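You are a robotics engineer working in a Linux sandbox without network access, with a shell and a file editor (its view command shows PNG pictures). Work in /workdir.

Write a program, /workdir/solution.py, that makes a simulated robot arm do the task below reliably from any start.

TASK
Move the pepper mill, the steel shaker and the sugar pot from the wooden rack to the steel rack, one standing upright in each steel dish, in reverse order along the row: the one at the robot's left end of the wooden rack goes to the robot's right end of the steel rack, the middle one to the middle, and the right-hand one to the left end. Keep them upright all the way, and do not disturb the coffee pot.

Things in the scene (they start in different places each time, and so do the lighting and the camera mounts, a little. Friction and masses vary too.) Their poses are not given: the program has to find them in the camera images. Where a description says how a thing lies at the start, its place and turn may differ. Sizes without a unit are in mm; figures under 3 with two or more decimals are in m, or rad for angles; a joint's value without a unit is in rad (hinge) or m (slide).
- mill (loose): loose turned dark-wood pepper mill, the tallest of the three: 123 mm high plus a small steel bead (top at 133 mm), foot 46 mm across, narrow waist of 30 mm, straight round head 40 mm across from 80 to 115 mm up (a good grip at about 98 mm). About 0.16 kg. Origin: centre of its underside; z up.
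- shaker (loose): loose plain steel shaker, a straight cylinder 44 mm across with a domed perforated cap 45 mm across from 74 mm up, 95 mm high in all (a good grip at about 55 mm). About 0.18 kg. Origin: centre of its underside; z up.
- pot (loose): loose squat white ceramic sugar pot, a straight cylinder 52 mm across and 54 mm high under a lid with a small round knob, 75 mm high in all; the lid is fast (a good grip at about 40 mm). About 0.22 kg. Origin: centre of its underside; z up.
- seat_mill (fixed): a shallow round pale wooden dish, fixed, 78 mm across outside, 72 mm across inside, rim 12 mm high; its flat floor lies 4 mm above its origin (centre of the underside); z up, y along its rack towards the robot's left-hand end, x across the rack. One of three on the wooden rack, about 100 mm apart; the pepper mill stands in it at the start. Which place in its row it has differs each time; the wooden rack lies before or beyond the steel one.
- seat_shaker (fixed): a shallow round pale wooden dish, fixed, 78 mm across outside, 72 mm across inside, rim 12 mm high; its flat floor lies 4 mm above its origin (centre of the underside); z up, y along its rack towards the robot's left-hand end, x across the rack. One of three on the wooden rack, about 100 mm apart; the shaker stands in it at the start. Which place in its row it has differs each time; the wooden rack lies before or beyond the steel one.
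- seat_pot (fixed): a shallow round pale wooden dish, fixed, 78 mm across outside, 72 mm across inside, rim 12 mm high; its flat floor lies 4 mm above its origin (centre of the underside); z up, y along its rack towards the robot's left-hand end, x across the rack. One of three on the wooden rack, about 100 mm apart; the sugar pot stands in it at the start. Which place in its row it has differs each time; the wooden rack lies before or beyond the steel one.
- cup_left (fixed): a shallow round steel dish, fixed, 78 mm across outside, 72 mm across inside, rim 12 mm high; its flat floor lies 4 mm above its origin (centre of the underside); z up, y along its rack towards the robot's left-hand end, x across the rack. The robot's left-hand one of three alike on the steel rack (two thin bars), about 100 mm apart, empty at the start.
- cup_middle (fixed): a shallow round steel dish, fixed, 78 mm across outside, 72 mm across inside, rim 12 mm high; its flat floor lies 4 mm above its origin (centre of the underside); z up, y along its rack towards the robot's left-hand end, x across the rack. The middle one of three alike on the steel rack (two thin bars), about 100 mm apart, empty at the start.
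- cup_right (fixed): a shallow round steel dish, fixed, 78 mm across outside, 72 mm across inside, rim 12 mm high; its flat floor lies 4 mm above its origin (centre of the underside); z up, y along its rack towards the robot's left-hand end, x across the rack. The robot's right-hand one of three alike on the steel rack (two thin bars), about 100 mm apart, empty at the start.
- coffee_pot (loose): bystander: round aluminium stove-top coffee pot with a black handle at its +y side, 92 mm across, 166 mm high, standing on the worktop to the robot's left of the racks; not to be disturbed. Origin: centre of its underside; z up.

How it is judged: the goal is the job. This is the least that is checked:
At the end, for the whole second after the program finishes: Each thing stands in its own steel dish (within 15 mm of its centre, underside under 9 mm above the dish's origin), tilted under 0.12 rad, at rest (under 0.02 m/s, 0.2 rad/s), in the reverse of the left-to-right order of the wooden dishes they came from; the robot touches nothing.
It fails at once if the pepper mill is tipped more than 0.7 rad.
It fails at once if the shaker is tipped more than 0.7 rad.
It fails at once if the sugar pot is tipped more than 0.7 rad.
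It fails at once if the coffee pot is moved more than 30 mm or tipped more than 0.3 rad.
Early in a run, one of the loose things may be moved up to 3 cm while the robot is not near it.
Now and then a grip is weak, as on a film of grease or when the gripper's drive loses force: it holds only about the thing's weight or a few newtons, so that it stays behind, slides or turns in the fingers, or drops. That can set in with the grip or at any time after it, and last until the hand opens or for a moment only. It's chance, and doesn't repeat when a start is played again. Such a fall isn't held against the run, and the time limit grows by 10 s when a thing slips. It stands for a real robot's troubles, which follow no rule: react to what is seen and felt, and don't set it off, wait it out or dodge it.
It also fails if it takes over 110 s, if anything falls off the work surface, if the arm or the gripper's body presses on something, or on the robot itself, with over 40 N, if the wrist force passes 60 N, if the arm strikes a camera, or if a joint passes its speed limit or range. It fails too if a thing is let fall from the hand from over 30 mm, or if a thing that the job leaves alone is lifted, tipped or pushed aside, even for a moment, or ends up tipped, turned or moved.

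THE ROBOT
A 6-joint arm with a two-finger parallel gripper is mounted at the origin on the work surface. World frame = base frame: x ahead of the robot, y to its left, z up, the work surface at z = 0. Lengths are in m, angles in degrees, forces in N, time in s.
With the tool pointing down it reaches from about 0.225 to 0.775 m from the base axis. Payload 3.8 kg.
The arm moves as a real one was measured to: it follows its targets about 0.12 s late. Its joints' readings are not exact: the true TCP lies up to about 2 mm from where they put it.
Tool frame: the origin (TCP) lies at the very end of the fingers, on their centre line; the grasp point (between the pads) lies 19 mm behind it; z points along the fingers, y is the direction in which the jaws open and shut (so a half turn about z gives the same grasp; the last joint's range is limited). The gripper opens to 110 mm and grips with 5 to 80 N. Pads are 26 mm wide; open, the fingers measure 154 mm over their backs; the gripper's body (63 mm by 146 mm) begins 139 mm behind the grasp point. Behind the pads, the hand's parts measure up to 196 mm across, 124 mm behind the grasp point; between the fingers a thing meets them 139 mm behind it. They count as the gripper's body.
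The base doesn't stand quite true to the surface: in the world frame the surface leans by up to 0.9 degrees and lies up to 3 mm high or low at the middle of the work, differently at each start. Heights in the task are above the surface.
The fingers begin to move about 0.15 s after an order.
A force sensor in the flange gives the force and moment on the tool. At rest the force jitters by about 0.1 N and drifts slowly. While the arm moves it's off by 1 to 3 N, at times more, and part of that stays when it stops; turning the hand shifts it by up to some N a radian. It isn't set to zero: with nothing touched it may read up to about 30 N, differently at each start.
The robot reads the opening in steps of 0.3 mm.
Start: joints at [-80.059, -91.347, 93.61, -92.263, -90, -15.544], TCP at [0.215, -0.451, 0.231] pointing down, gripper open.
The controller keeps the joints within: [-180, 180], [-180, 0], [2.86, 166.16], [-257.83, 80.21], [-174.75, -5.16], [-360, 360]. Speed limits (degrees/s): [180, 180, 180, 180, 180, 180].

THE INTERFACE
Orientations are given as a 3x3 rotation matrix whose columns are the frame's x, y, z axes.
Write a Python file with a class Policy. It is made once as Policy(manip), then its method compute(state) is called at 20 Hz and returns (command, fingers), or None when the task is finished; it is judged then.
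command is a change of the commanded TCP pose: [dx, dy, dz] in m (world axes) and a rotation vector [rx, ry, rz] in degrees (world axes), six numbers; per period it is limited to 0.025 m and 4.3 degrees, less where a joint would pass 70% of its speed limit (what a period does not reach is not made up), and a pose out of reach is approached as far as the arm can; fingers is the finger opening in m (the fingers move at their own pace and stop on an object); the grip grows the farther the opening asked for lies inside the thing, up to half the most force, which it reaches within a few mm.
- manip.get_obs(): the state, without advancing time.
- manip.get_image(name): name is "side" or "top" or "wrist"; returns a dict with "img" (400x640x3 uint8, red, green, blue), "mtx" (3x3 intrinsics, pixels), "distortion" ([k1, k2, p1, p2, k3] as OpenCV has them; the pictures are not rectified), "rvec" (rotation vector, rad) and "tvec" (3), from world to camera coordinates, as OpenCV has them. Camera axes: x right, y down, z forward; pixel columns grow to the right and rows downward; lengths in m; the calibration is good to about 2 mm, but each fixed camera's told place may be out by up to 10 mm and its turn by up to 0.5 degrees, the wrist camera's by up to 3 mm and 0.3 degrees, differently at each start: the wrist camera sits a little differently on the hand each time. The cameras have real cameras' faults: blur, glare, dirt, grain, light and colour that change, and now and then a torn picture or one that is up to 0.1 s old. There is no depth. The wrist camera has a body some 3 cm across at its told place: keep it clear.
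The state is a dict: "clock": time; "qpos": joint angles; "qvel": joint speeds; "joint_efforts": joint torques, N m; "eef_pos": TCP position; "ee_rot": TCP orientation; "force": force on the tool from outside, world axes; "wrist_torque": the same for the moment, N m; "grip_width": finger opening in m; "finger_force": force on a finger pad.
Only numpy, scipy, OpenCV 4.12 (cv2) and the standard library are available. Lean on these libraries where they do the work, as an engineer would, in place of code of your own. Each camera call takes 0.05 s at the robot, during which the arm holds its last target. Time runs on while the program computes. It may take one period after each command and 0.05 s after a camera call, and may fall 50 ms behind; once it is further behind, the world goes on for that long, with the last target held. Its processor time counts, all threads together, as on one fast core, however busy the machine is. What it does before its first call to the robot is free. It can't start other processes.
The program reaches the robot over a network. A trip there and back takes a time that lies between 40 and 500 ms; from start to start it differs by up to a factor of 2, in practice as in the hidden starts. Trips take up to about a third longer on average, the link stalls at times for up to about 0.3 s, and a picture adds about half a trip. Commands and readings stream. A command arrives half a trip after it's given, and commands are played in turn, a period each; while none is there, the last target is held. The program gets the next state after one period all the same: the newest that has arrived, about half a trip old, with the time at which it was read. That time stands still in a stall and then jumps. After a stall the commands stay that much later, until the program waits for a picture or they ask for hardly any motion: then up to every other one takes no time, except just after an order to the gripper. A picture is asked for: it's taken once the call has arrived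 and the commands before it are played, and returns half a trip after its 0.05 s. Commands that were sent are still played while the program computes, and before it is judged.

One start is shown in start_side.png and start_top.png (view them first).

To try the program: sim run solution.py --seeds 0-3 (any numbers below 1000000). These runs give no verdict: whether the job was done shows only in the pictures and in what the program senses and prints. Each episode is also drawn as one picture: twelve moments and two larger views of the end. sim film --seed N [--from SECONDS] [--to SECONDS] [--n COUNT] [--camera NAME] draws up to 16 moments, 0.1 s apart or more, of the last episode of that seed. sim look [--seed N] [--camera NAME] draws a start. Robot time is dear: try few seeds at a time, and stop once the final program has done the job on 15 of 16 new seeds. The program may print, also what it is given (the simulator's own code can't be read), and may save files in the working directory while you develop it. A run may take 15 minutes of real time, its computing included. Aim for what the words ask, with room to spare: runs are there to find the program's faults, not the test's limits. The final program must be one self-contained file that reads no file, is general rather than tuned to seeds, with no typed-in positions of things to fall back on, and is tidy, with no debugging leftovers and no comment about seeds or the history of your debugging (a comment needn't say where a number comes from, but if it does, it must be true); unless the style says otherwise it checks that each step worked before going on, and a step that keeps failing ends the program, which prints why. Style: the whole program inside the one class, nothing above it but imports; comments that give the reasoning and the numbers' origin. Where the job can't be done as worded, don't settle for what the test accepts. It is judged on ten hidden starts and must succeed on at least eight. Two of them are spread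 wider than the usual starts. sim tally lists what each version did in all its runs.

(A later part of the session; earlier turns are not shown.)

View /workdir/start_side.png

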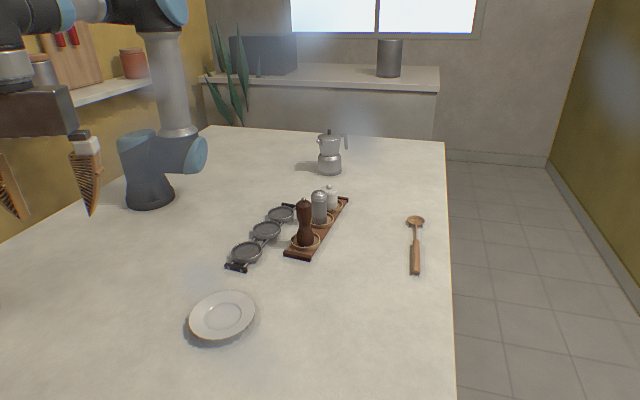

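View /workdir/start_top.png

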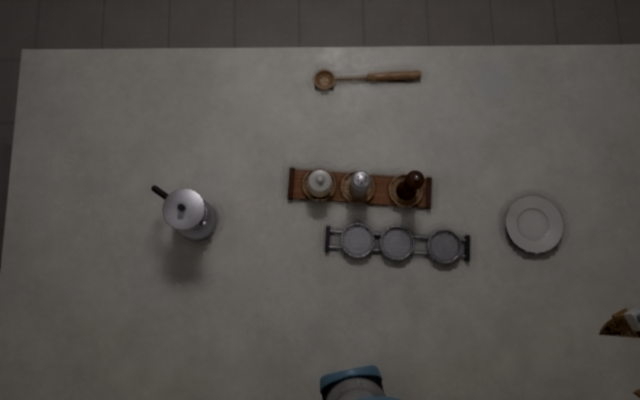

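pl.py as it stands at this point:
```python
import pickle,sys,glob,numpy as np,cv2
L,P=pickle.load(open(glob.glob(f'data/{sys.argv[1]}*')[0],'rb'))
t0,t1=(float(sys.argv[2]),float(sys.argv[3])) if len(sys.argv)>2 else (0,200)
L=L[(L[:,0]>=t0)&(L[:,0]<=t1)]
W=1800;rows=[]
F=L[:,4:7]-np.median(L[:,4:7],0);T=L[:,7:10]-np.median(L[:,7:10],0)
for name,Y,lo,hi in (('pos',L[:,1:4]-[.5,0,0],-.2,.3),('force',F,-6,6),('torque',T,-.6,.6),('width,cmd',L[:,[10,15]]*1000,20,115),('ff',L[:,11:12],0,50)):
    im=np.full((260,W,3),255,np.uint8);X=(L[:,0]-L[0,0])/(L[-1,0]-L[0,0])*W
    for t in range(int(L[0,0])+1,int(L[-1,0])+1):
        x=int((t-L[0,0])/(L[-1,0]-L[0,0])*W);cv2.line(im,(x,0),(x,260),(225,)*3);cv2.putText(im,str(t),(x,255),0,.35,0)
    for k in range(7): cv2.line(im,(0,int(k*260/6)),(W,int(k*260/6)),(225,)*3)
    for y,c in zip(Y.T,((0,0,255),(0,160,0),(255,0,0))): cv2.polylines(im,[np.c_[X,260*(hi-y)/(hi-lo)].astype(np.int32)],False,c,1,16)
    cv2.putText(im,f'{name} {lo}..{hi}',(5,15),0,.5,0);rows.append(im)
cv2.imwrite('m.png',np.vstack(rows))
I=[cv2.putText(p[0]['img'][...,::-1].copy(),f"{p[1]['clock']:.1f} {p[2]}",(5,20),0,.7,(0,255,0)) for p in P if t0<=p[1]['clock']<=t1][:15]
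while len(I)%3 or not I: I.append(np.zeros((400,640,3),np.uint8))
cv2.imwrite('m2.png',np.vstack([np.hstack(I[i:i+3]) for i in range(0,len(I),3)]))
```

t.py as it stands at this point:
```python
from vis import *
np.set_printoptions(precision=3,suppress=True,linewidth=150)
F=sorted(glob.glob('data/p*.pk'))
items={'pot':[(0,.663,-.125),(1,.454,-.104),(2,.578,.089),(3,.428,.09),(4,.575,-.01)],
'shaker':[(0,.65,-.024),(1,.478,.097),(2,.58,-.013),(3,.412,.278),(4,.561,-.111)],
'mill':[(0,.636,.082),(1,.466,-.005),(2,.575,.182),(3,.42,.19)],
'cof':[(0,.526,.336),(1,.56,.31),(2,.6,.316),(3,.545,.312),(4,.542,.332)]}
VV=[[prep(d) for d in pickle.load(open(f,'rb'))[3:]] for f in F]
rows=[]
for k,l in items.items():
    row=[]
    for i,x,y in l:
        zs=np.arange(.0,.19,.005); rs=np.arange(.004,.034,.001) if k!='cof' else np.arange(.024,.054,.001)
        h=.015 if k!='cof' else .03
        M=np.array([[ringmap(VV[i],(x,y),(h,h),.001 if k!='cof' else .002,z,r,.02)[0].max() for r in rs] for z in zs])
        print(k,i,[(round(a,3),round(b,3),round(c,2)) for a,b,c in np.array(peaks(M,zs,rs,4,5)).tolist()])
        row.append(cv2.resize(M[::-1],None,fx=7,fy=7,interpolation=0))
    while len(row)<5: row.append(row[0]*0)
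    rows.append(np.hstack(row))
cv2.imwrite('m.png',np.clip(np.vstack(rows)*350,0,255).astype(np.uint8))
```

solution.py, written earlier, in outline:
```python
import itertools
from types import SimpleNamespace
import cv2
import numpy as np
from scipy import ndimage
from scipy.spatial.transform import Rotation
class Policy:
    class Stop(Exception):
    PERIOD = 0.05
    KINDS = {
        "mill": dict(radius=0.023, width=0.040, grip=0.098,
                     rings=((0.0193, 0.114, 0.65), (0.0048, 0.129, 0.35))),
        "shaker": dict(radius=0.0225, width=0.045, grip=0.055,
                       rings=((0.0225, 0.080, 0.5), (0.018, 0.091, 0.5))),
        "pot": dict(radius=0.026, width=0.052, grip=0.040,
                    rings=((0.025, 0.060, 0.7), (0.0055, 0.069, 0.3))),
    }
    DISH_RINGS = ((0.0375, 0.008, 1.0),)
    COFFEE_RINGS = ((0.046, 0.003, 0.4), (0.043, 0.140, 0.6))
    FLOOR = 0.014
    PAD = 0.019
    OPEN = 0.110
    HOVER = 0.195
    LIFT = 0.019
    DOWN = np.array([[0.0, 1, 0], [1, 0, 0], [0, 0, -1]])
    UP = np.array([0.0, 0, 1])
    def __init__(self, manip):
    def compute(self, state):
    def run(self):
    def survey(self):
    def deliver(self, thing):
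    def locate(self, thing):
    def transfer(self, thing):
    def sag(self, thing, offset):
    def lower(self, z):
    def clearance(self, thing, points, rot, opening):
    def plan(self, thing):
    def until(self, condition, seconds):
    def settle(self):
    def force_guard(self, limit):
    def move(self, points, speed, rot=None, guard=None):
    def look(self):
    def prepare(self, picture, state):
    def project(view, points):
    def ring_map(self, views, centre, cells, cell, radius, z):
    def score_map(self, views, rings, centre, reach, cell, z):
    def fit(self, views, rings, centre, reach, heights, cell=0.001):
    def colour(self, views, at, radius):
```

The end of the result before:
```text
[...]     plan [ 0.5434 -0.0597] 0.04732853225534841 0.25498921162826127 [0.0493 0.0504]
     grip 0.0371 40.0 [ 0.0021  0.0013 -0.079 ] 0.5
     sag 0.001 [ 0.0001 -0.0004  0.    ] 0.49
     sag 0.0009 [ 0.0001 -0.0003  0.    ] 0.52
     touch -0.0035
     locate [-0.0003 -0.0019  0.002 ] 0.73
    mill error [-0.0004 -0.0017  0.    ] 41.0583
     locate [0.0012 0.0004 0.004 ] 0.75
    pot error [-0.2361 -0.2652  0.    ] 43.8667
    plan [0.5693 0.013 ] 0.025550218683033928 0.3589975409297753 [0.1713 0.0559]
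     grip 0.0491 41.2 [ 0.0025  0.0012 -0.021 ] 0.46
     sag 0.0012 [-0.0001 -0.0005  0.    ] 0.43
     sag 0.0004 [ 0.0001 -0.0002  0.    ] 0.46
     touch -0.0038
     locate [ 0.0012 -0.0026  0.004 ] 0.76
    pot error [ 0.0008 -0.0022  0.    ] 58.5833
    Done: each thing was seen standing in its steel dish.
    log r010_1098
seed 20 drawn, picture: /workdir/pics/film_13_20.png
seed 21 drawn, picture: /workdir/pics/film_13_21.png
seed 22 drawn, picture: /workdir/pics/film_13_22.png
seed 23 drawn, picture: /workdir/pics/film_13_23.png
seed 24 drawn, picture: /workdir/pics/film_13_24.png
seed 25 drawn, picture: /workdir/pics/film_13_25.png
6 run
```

```bash
cd /workdir; python3 pl.py r006_8431 0 12; cp m2.png a.png; python3 - <<'E'
import pickle,glob,cv2,numpy as np
rows=[]
for f in sorted(glob.glob('data/r*.pk'))[1:]:
    L,P=pickle.load(open(f,'rb'))
    I=[cv2.resize(p[0]['img'][185:315,285:405,::-1],None,fx=1.7,fy=1.7) for p in P if p[2] in('transfer','sag') and p[1]['finger_force']>20][:9]
    rows.append(np.hstack(I))
cv2.imwrite('m.png',np.vstack(rows))
E
```

View /workdir/a.png

View /workdir/m.png

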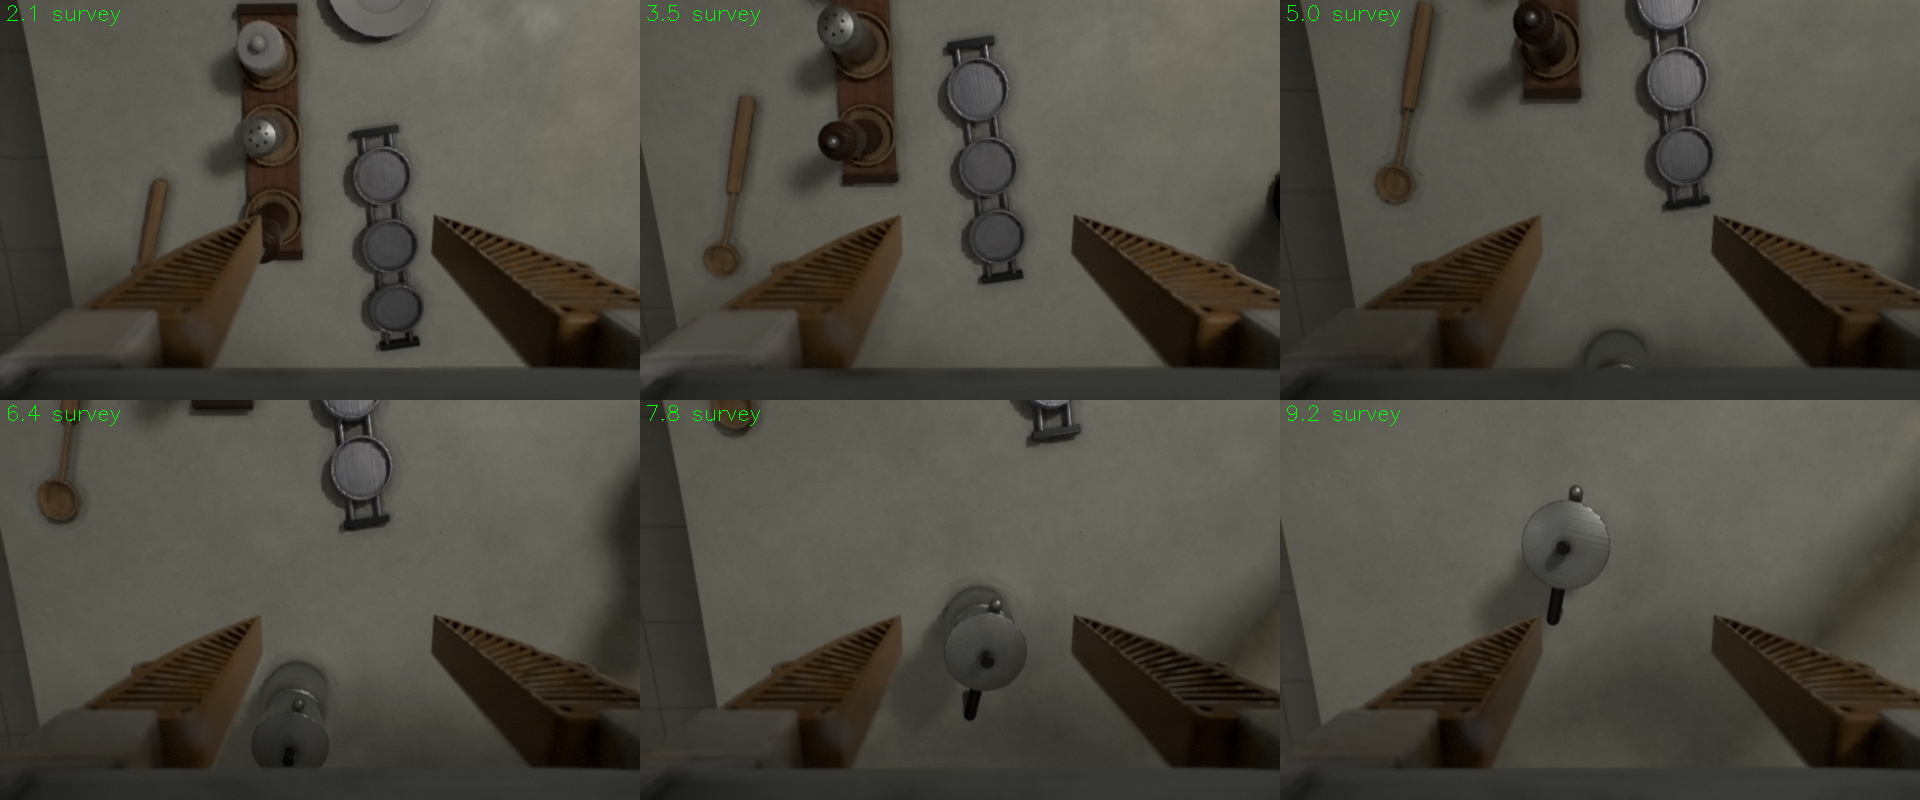

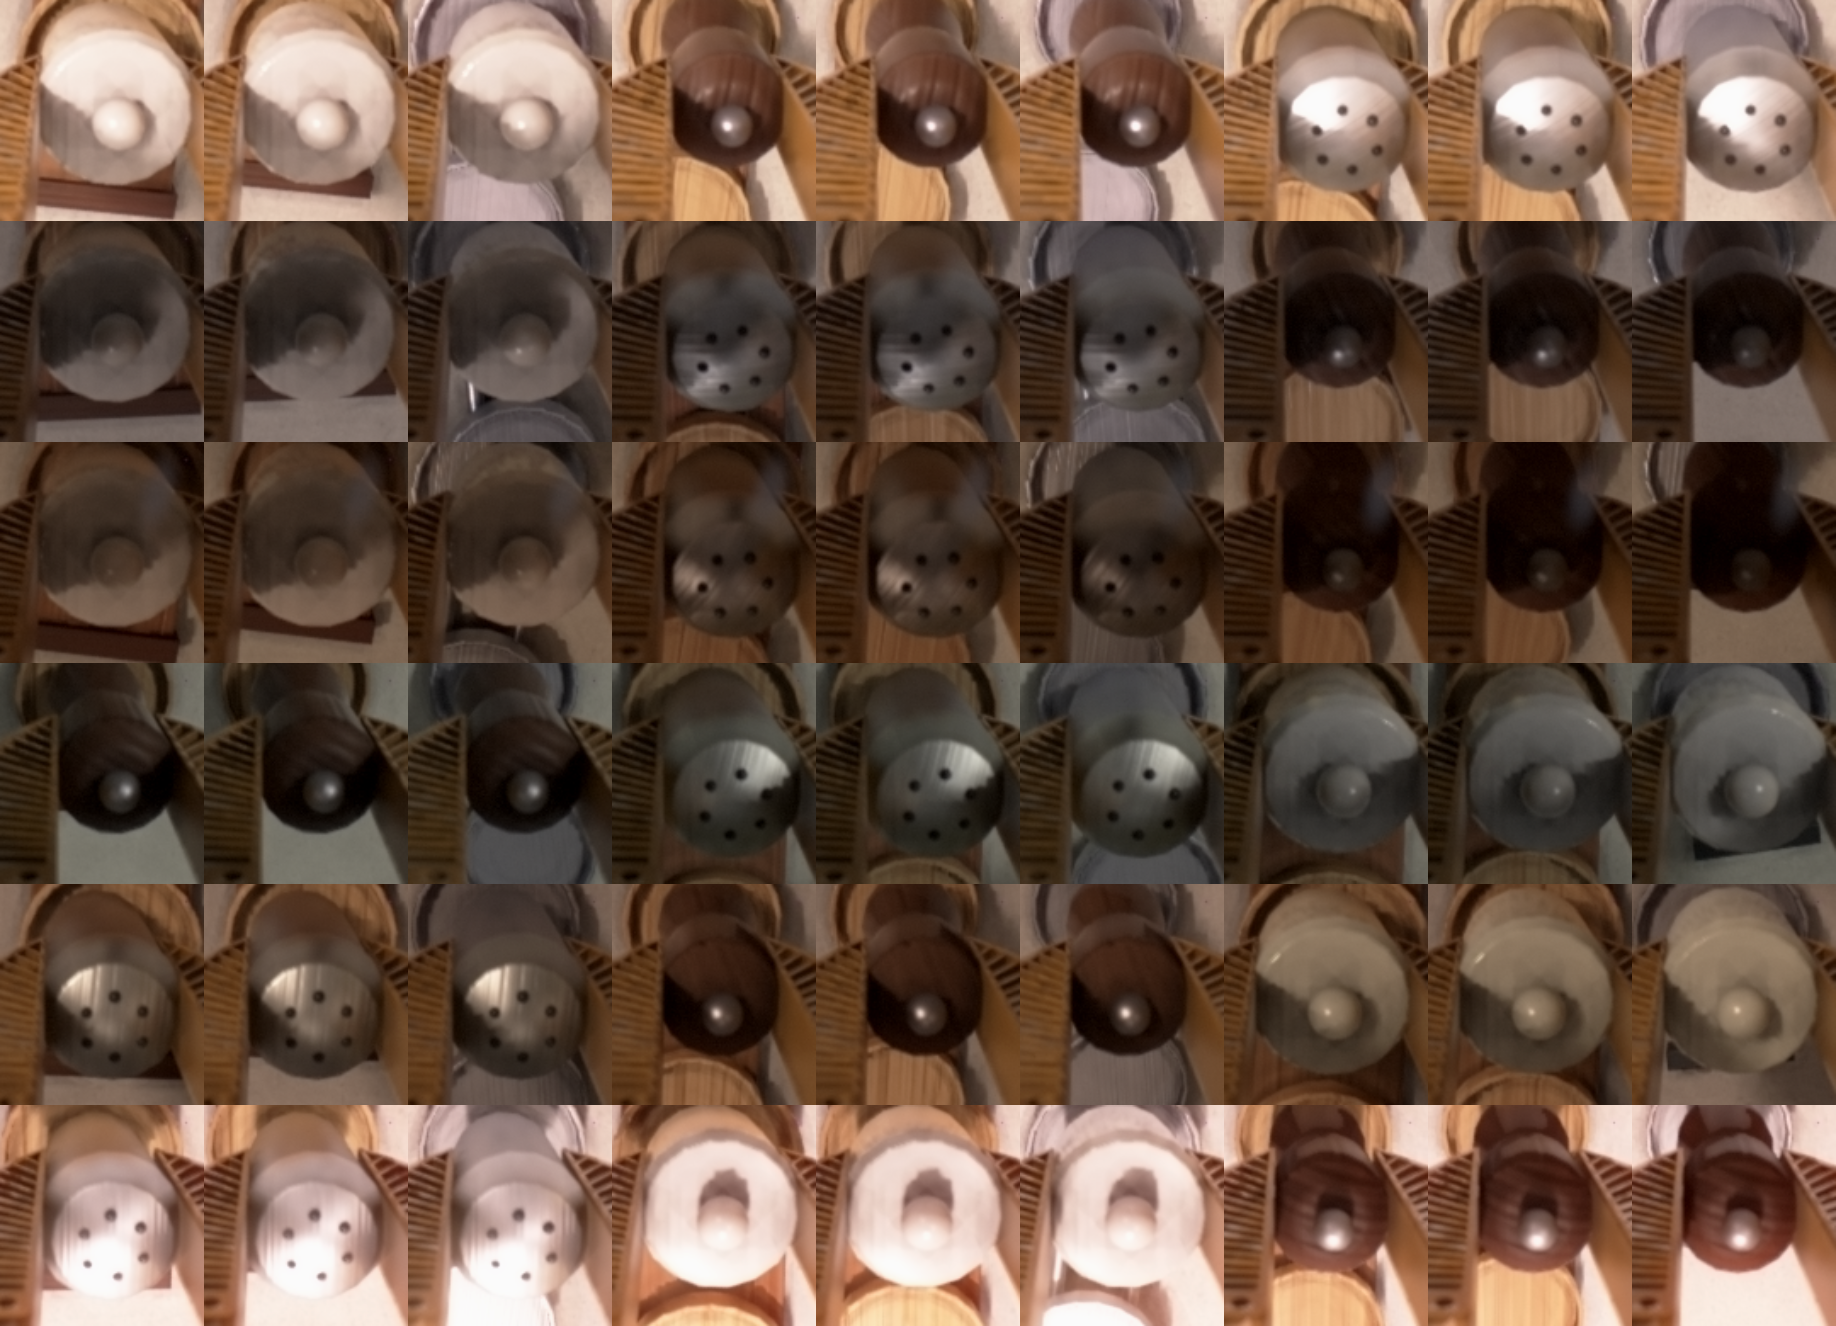

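```bash
cd /workdir; cat > off.py <<'E'
import pickle,glob,cv2,numpy as np,io,contextlib
from solution import Policy
np.set_printoptions(precision=4,suppress=True,linewidth=170)
def load(f):
    L,P=pickle.load(open(f,'rb')); p=Policy(None)
    V=[(p.prepare(a,b),b,c) for a,b,c in P]
    with contextlib.redirect_stdout(io.StringIO()): p.read_scene([v[0] for v in V if v[2]=='survey'])
    return p,V,L
E
cat > t.py <<'E'
from off import *
from scipy import ndimage as ni
acc={}
for f in sorted(glob.glob('data/r*.pk')):
    p,V,L=load(f); S=[v[0] for v in V if v[2]=='survey']
    c,_=p.fit(S,((.043,.14,.5),(.0065,.16,.5)),p.coffee,.03,[p.level-.014],.002)
    zs=np.arange(.12,.175,.004); rs=np.r_[np.arange(.004,.01,.001),np.arange(.038,.048,.001)]
    M=np.array([[p.ring_map(S,c,(4,4),.001,r,z+p.level-.014).max() for r in rs] for z in zs]); acc['c']=acc.get('c',0)+M
    Lo=[v for v in V if v[2]=='locate']
    out=[]
    for k in range(0,len(Lo),2):
        vs=[Lo[k][0],Lo[k+1][0]]; c=min((Lo[k][1]['eef_pos'],Lo[k+1][1]['eef_pos']),key=lambda q:q[1])
        t=min(p.things,key=lambda t:min(np.linalg.norm(t.at[:2]-c[:2]),np.linalg.norm(t.cup[:2]-c[:2])))
        best=[]
        for z in (-.014,0,.008):
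            s,xy=p.score_map(vs,t.rings,c,.12,.002,p.level+z); d=np.linalg.norm(xy-c[:2],axis=-1)
            best.append((s[d<.01].max(),s[d>.03].max()))
        out.append((t.name,*np.round(np.max(best,0),2).tolist()))
        if t.name=='shaker':
            a,_=p.fit(vs,t.rings,c,.01,[p.level])
            u,v=p.project(vs[0],np.stack(np.broadcast_arrays(a[0]+np.arange(-.03,.03,.0003)[:,None],a[1]+np.arange(-.03,.03,.0003),a[2]+.093),-1))
            acc.setdefault('s',[]).append(np.vstack([np.exp(cv2.remap(w.log,*p.project(w,np.stack(np.broadcast_arrays(a[0]+np.arange(-100,100)[:,None]*.0003,a[1]+np.arange(-100,100)*.0003,a[2]+.093),-1)),2)) for w in vs]))
    print([(o[0],round(o[1],2),round(o[2],2)) for o in out])
print(rs);print(np.c_[zs,acc['c']/7].round(2))
cv2.imwrite('m.png',np.clip(np.hstack(acc['s'][:9]),0,255).astype(np.uint8)[...,::-1])
E
python3 t.py
```

View /workdir/m.png

```text
[('mill', 0.62, 0.47), ('mill', 0.66, 0.23), ('pot', 0.63, 0.38), ('pot', 0.63, 0.48), ('shaker', 0.47, 0.33), ('shaker', 0.38, 0.42)]
[('pot', 0.67, 0.39), ('pot', 0.58, 0.28), ('mill', 0.6, 0.35), ('mill', 0.63, 0.35), ('mill', 0.69, 0.33), ('shaker', 0.56, 0.3), ('shaker', 0.44, 0.41)]
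[('pot', 0.69, 0.43), ('pot', 0.59, 0.3), ('shaker', 0.47, 0.45), ('shaker', 0.37, 0.4), ('mill', 0.63, 0.36), ('mill', 0.66, 0.36), ('mill', 0.66, 0.37)]
[('pot', 0.67, 0.47), ('pot', 0.61, 0.41), ('shaker', 0.42, 0.34), ('shaker', 0.39, 0.45), ('mill', 0.56, 0.23), ('mill', 0.63, 0.33)]
[('mill', 0.6, 0.32), ('mill', 0.67, 0.23), ('shaker', 0.56, 0.41), ('shaker', 0.45, 0.5), ('pot', 0.68, 0.3), ('pot', 0.65, 0.33)]
[('shaker', 0.5, 0.34), ('shaker', 0.43, 0.31), ('mill', 0.66, 0.45), ('mill', 0.69, 0.33), ('pot', 0.69, 0.33), ('pot', 0.68, 0.4)]
[('shaker', 0.47, 0.39), ('shaker', 0.36, 0.27), ('pot', 0.6, 0.51), ('pot', 0.57, 0.29), ('mill', 0.67, 0.3), ('mill', 0.66, 0.43)]
[0.004 0.005 0.006 0.007 0.008 0.009 0.038 0.039 0.04  0.041 0.042 0.043 0.044 0.045 0.046 0.047 0.048]
[[0.12 0.11 0.12 0.15 0.16 0.15 0.14 0.17 0.18 0.2  0.22 0.25 0.27 0.3  0.32 0.3  0.27 0.25]
 [0.12 0.13 0.12 0.15 0.17 0.17 0.15 0.18 0.2  0.23 0.25 0.28 0.3  0.33 0.33 0.31 0.28 0.25]
 [0.13 0.15 0.16 0.18 0.2  0.19 0.15 0.19 0.22 0.26 0.29 0.32 0.35 0.37 0.36 0.32 0.27 0.23]
 [0.13 0.18 0.2  0.21 0.21 0.2  0.19 0.21 0.24 0.28 0.33 0.39 0.43 0.42 0.38 0.31 0.26 0.23]
 [0.14 0.2  0.23 0.25 0.27 0.26 0.26 0.24 0.27 0.31 0.38 0.47 0.51 0.47 0.39 0.31 0.26 0.22]
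 [0.14 0.27 0.3  0.33 0.35 0.34 0.33 0.26 0.3  0.34 0.44 0.55 0.57 0.5  0.37 0.3  0.25 0.21]
 [0.14 0.33 0.36 0.41 0.42 0.4  0.38 0.25 0.3  0.36 0.49 0.58 0.56 0.45 0.33 0.28 0.23 0.19]
 [0.15 0.38 0.42 0.47 0.47 0.45 0.44 0.25 0.29 0.38 0.5  0.54 0.48 0.37 0.29 0.24 0.21 0.17]
 [0.15 0.38 0.43 0.49 0.51 0.49 0.48 0.24 0.3  0.39 0.46 0.44 0.38 0.29 0.24 0.21 0.18 0.15]
 [0.16 0.33 0.39 0.47 0.51 0.5  0.49 0.24 0.3  0.35 0.36 0.32 0.27 0.23 0.19 0.17 0.16 0.13]
 [0.16 0.34 0.44 0.55 0.57 0.5  0.48 0.23 0.26 0.29 0.28 0.25 0.2  0.18 0.15 0.14 0.13 0.12]
 [0.16 0.38 0.52 0.62 0.61 0.49 0.44 0.21 0.24 0.26 0.23 0.19 0.17 0.15 0.13 0.12 0.11 0.1 ]
 [0.17 0.38 0.53 0.62 0.59 0.46 0.4  0.19 0.22 0.21 0.18 0.15 0.14 0.14 0.12 0.11 0.1  0.08]
 [0.17 0.39 0.49 0.54 0.5  0.39 0.33 0.18 0.18 0.16 0.14 0.13 0.13 0.12 0.11 0.1  0.09 0.08]]
```

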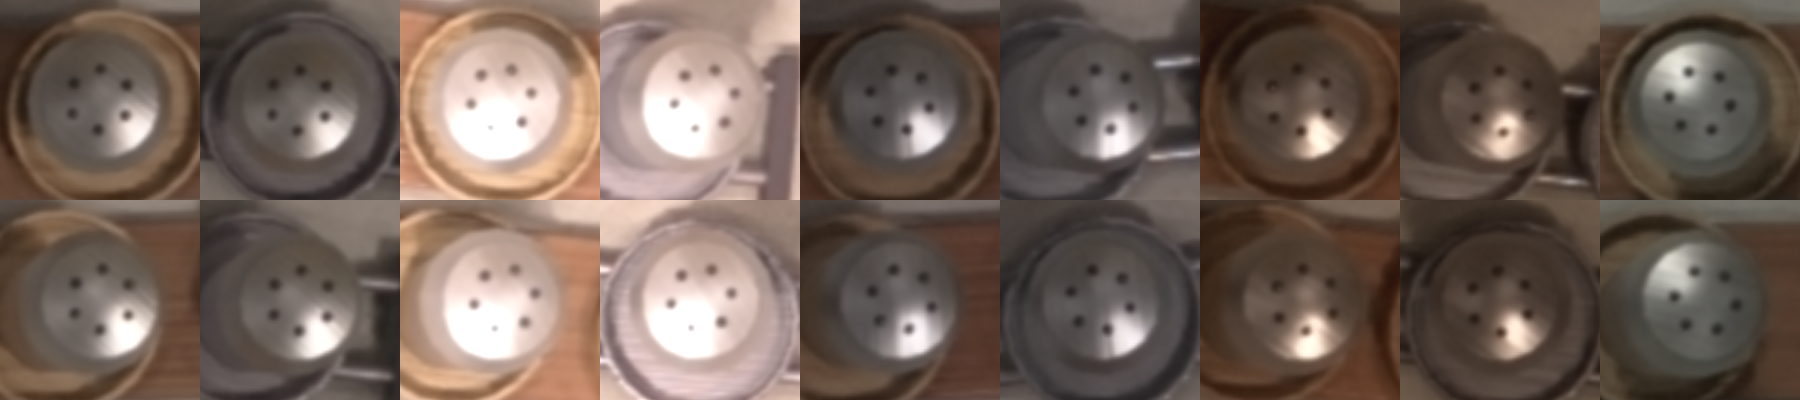

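```bash
cd /workdir; python3 - <<'E'
import pickle,glob,numpy as np
np.set_printoptions(precision=4,suppress=True,linewidth=170)
for f,a,b in (('r006_3088',44.5,47),('r006_10085',30.8,33)):
    L,P=pickle.load(open(f'data/{f}.pk','rb'))
    print(L[(L[:,0]>a)&(L[:,0]<b)][::2][:,[0,3,6,10,11,15]])
E
```

```text
[[ 44.5083   0.1514 -13.8369   0.0681   0.       0.068 ]
 [ 44.5917   0.1389 -13.4332   0.0681   0.       0.068 ]
 [ 44.7167   0.1202 -14.3197   0.0681   0.       0.068 ]
 [ 44.7917   0.1091 -14.144    0.0681   0.       0.068 ]
 [ 44.9167   0.0948 -14.8825   0.0681   0.       0.068 ]
 [ 45.0083   0.0911 -14.3252   0.0681   0.       0.068 ]
 [ 45.1083   0.0904 -13.9508   0.0681   0.       0.03  ]
 [ 45.2083   0.0903 -13.7519   0.0681   0.       0.03  ]
 [ 45.2833   0.0903 -13.8919   0.0681   0.       0.03  ]
 [ 45.4      0.0903 -14.0827   0.0665   0.       0.03  ]
 [ 45.5083   0.0903 -13.5993   0.0376  19.0162   0.03  ]
 [ 45.525    0.0904 -14.1639   0.0363  40.1993   0.068 ]
 [ 46.1      0.0903 -13.9992   0.0382   9.693    0.068 ]
 [ 46.2167   0.0903 -13.9985   0.0382   9.693    0.068 ]
 [ 46.325    0.0903 -14.1948   0.0414   0.       0.068 ]
 [ 46.425    0.0903 -13.7466   0.0635   0.       0.068 ]
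 [ 46.5167   0.0903 -13.9574   0.0673   0.       0.068 ]
 [ 46.6167   0.0903 -13.9574   0.0678   0.       0.068 ]
 [ 46.725    0.0912 -14.7902   0.0681   0.       0.068 ]
 [ 46.8167   0.0955 -15.3454   0.0681   0.       0.068 ]
 [ 46.9167   0.1079 -14.9036   0.0681   0.       0.068 ]]
[[30.85    0.109  -2.3308  0.0681  0.      0.068 ]
 [30.925   0.102  -1.8776  0.0681  0.      0.068 ]
 [31.0333  0.0985 -0.8906  0.0681  0.      0.068 ]
 [31.15    0.098  -0.7731  0.0681  0.      0.03  ]
 [31.25    0.098  -0.8628  0.0681  0.      0.03  ]
 [31.35    0.098  -0.9562  0.0681  0.      0.03  ]
 [31.4417  0.098  -0.8634  0.0681  0.      0.03  ]
 [31.55    0.098  -1.0712  0.0611  0.      0.03  ]
 [31.6417  0.098  -2.562   0.0371 40.5344  0.03  ]
 [32.1     0.098  -1.1699  0.0379 11.7418  0.068 ]
 [32.2     0.098  -1.1622  0.0379 11.7417  0.068 ]
 [32.2833  0.098  -1.2079  0.0379 11.7417  0.068 ]
 [32.4083  0.098  -0.9589  0.0409  0.      0.068 ]
 [32.4917  0.098  -0.9395  0.0614  0.      0.068 ]
 [32.5833  0.098  -0.8441  0.067   0.      0.068 ]
 [32.7083  0.098  -0.8098  0.0678  0.      0.068 ]
 [32.7917  0.0981 -1.0426  0.0681  0.      0.068 ]
 [32.8917  0.1005 -2.0465  0.0681  0.      0.068 ]]
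```

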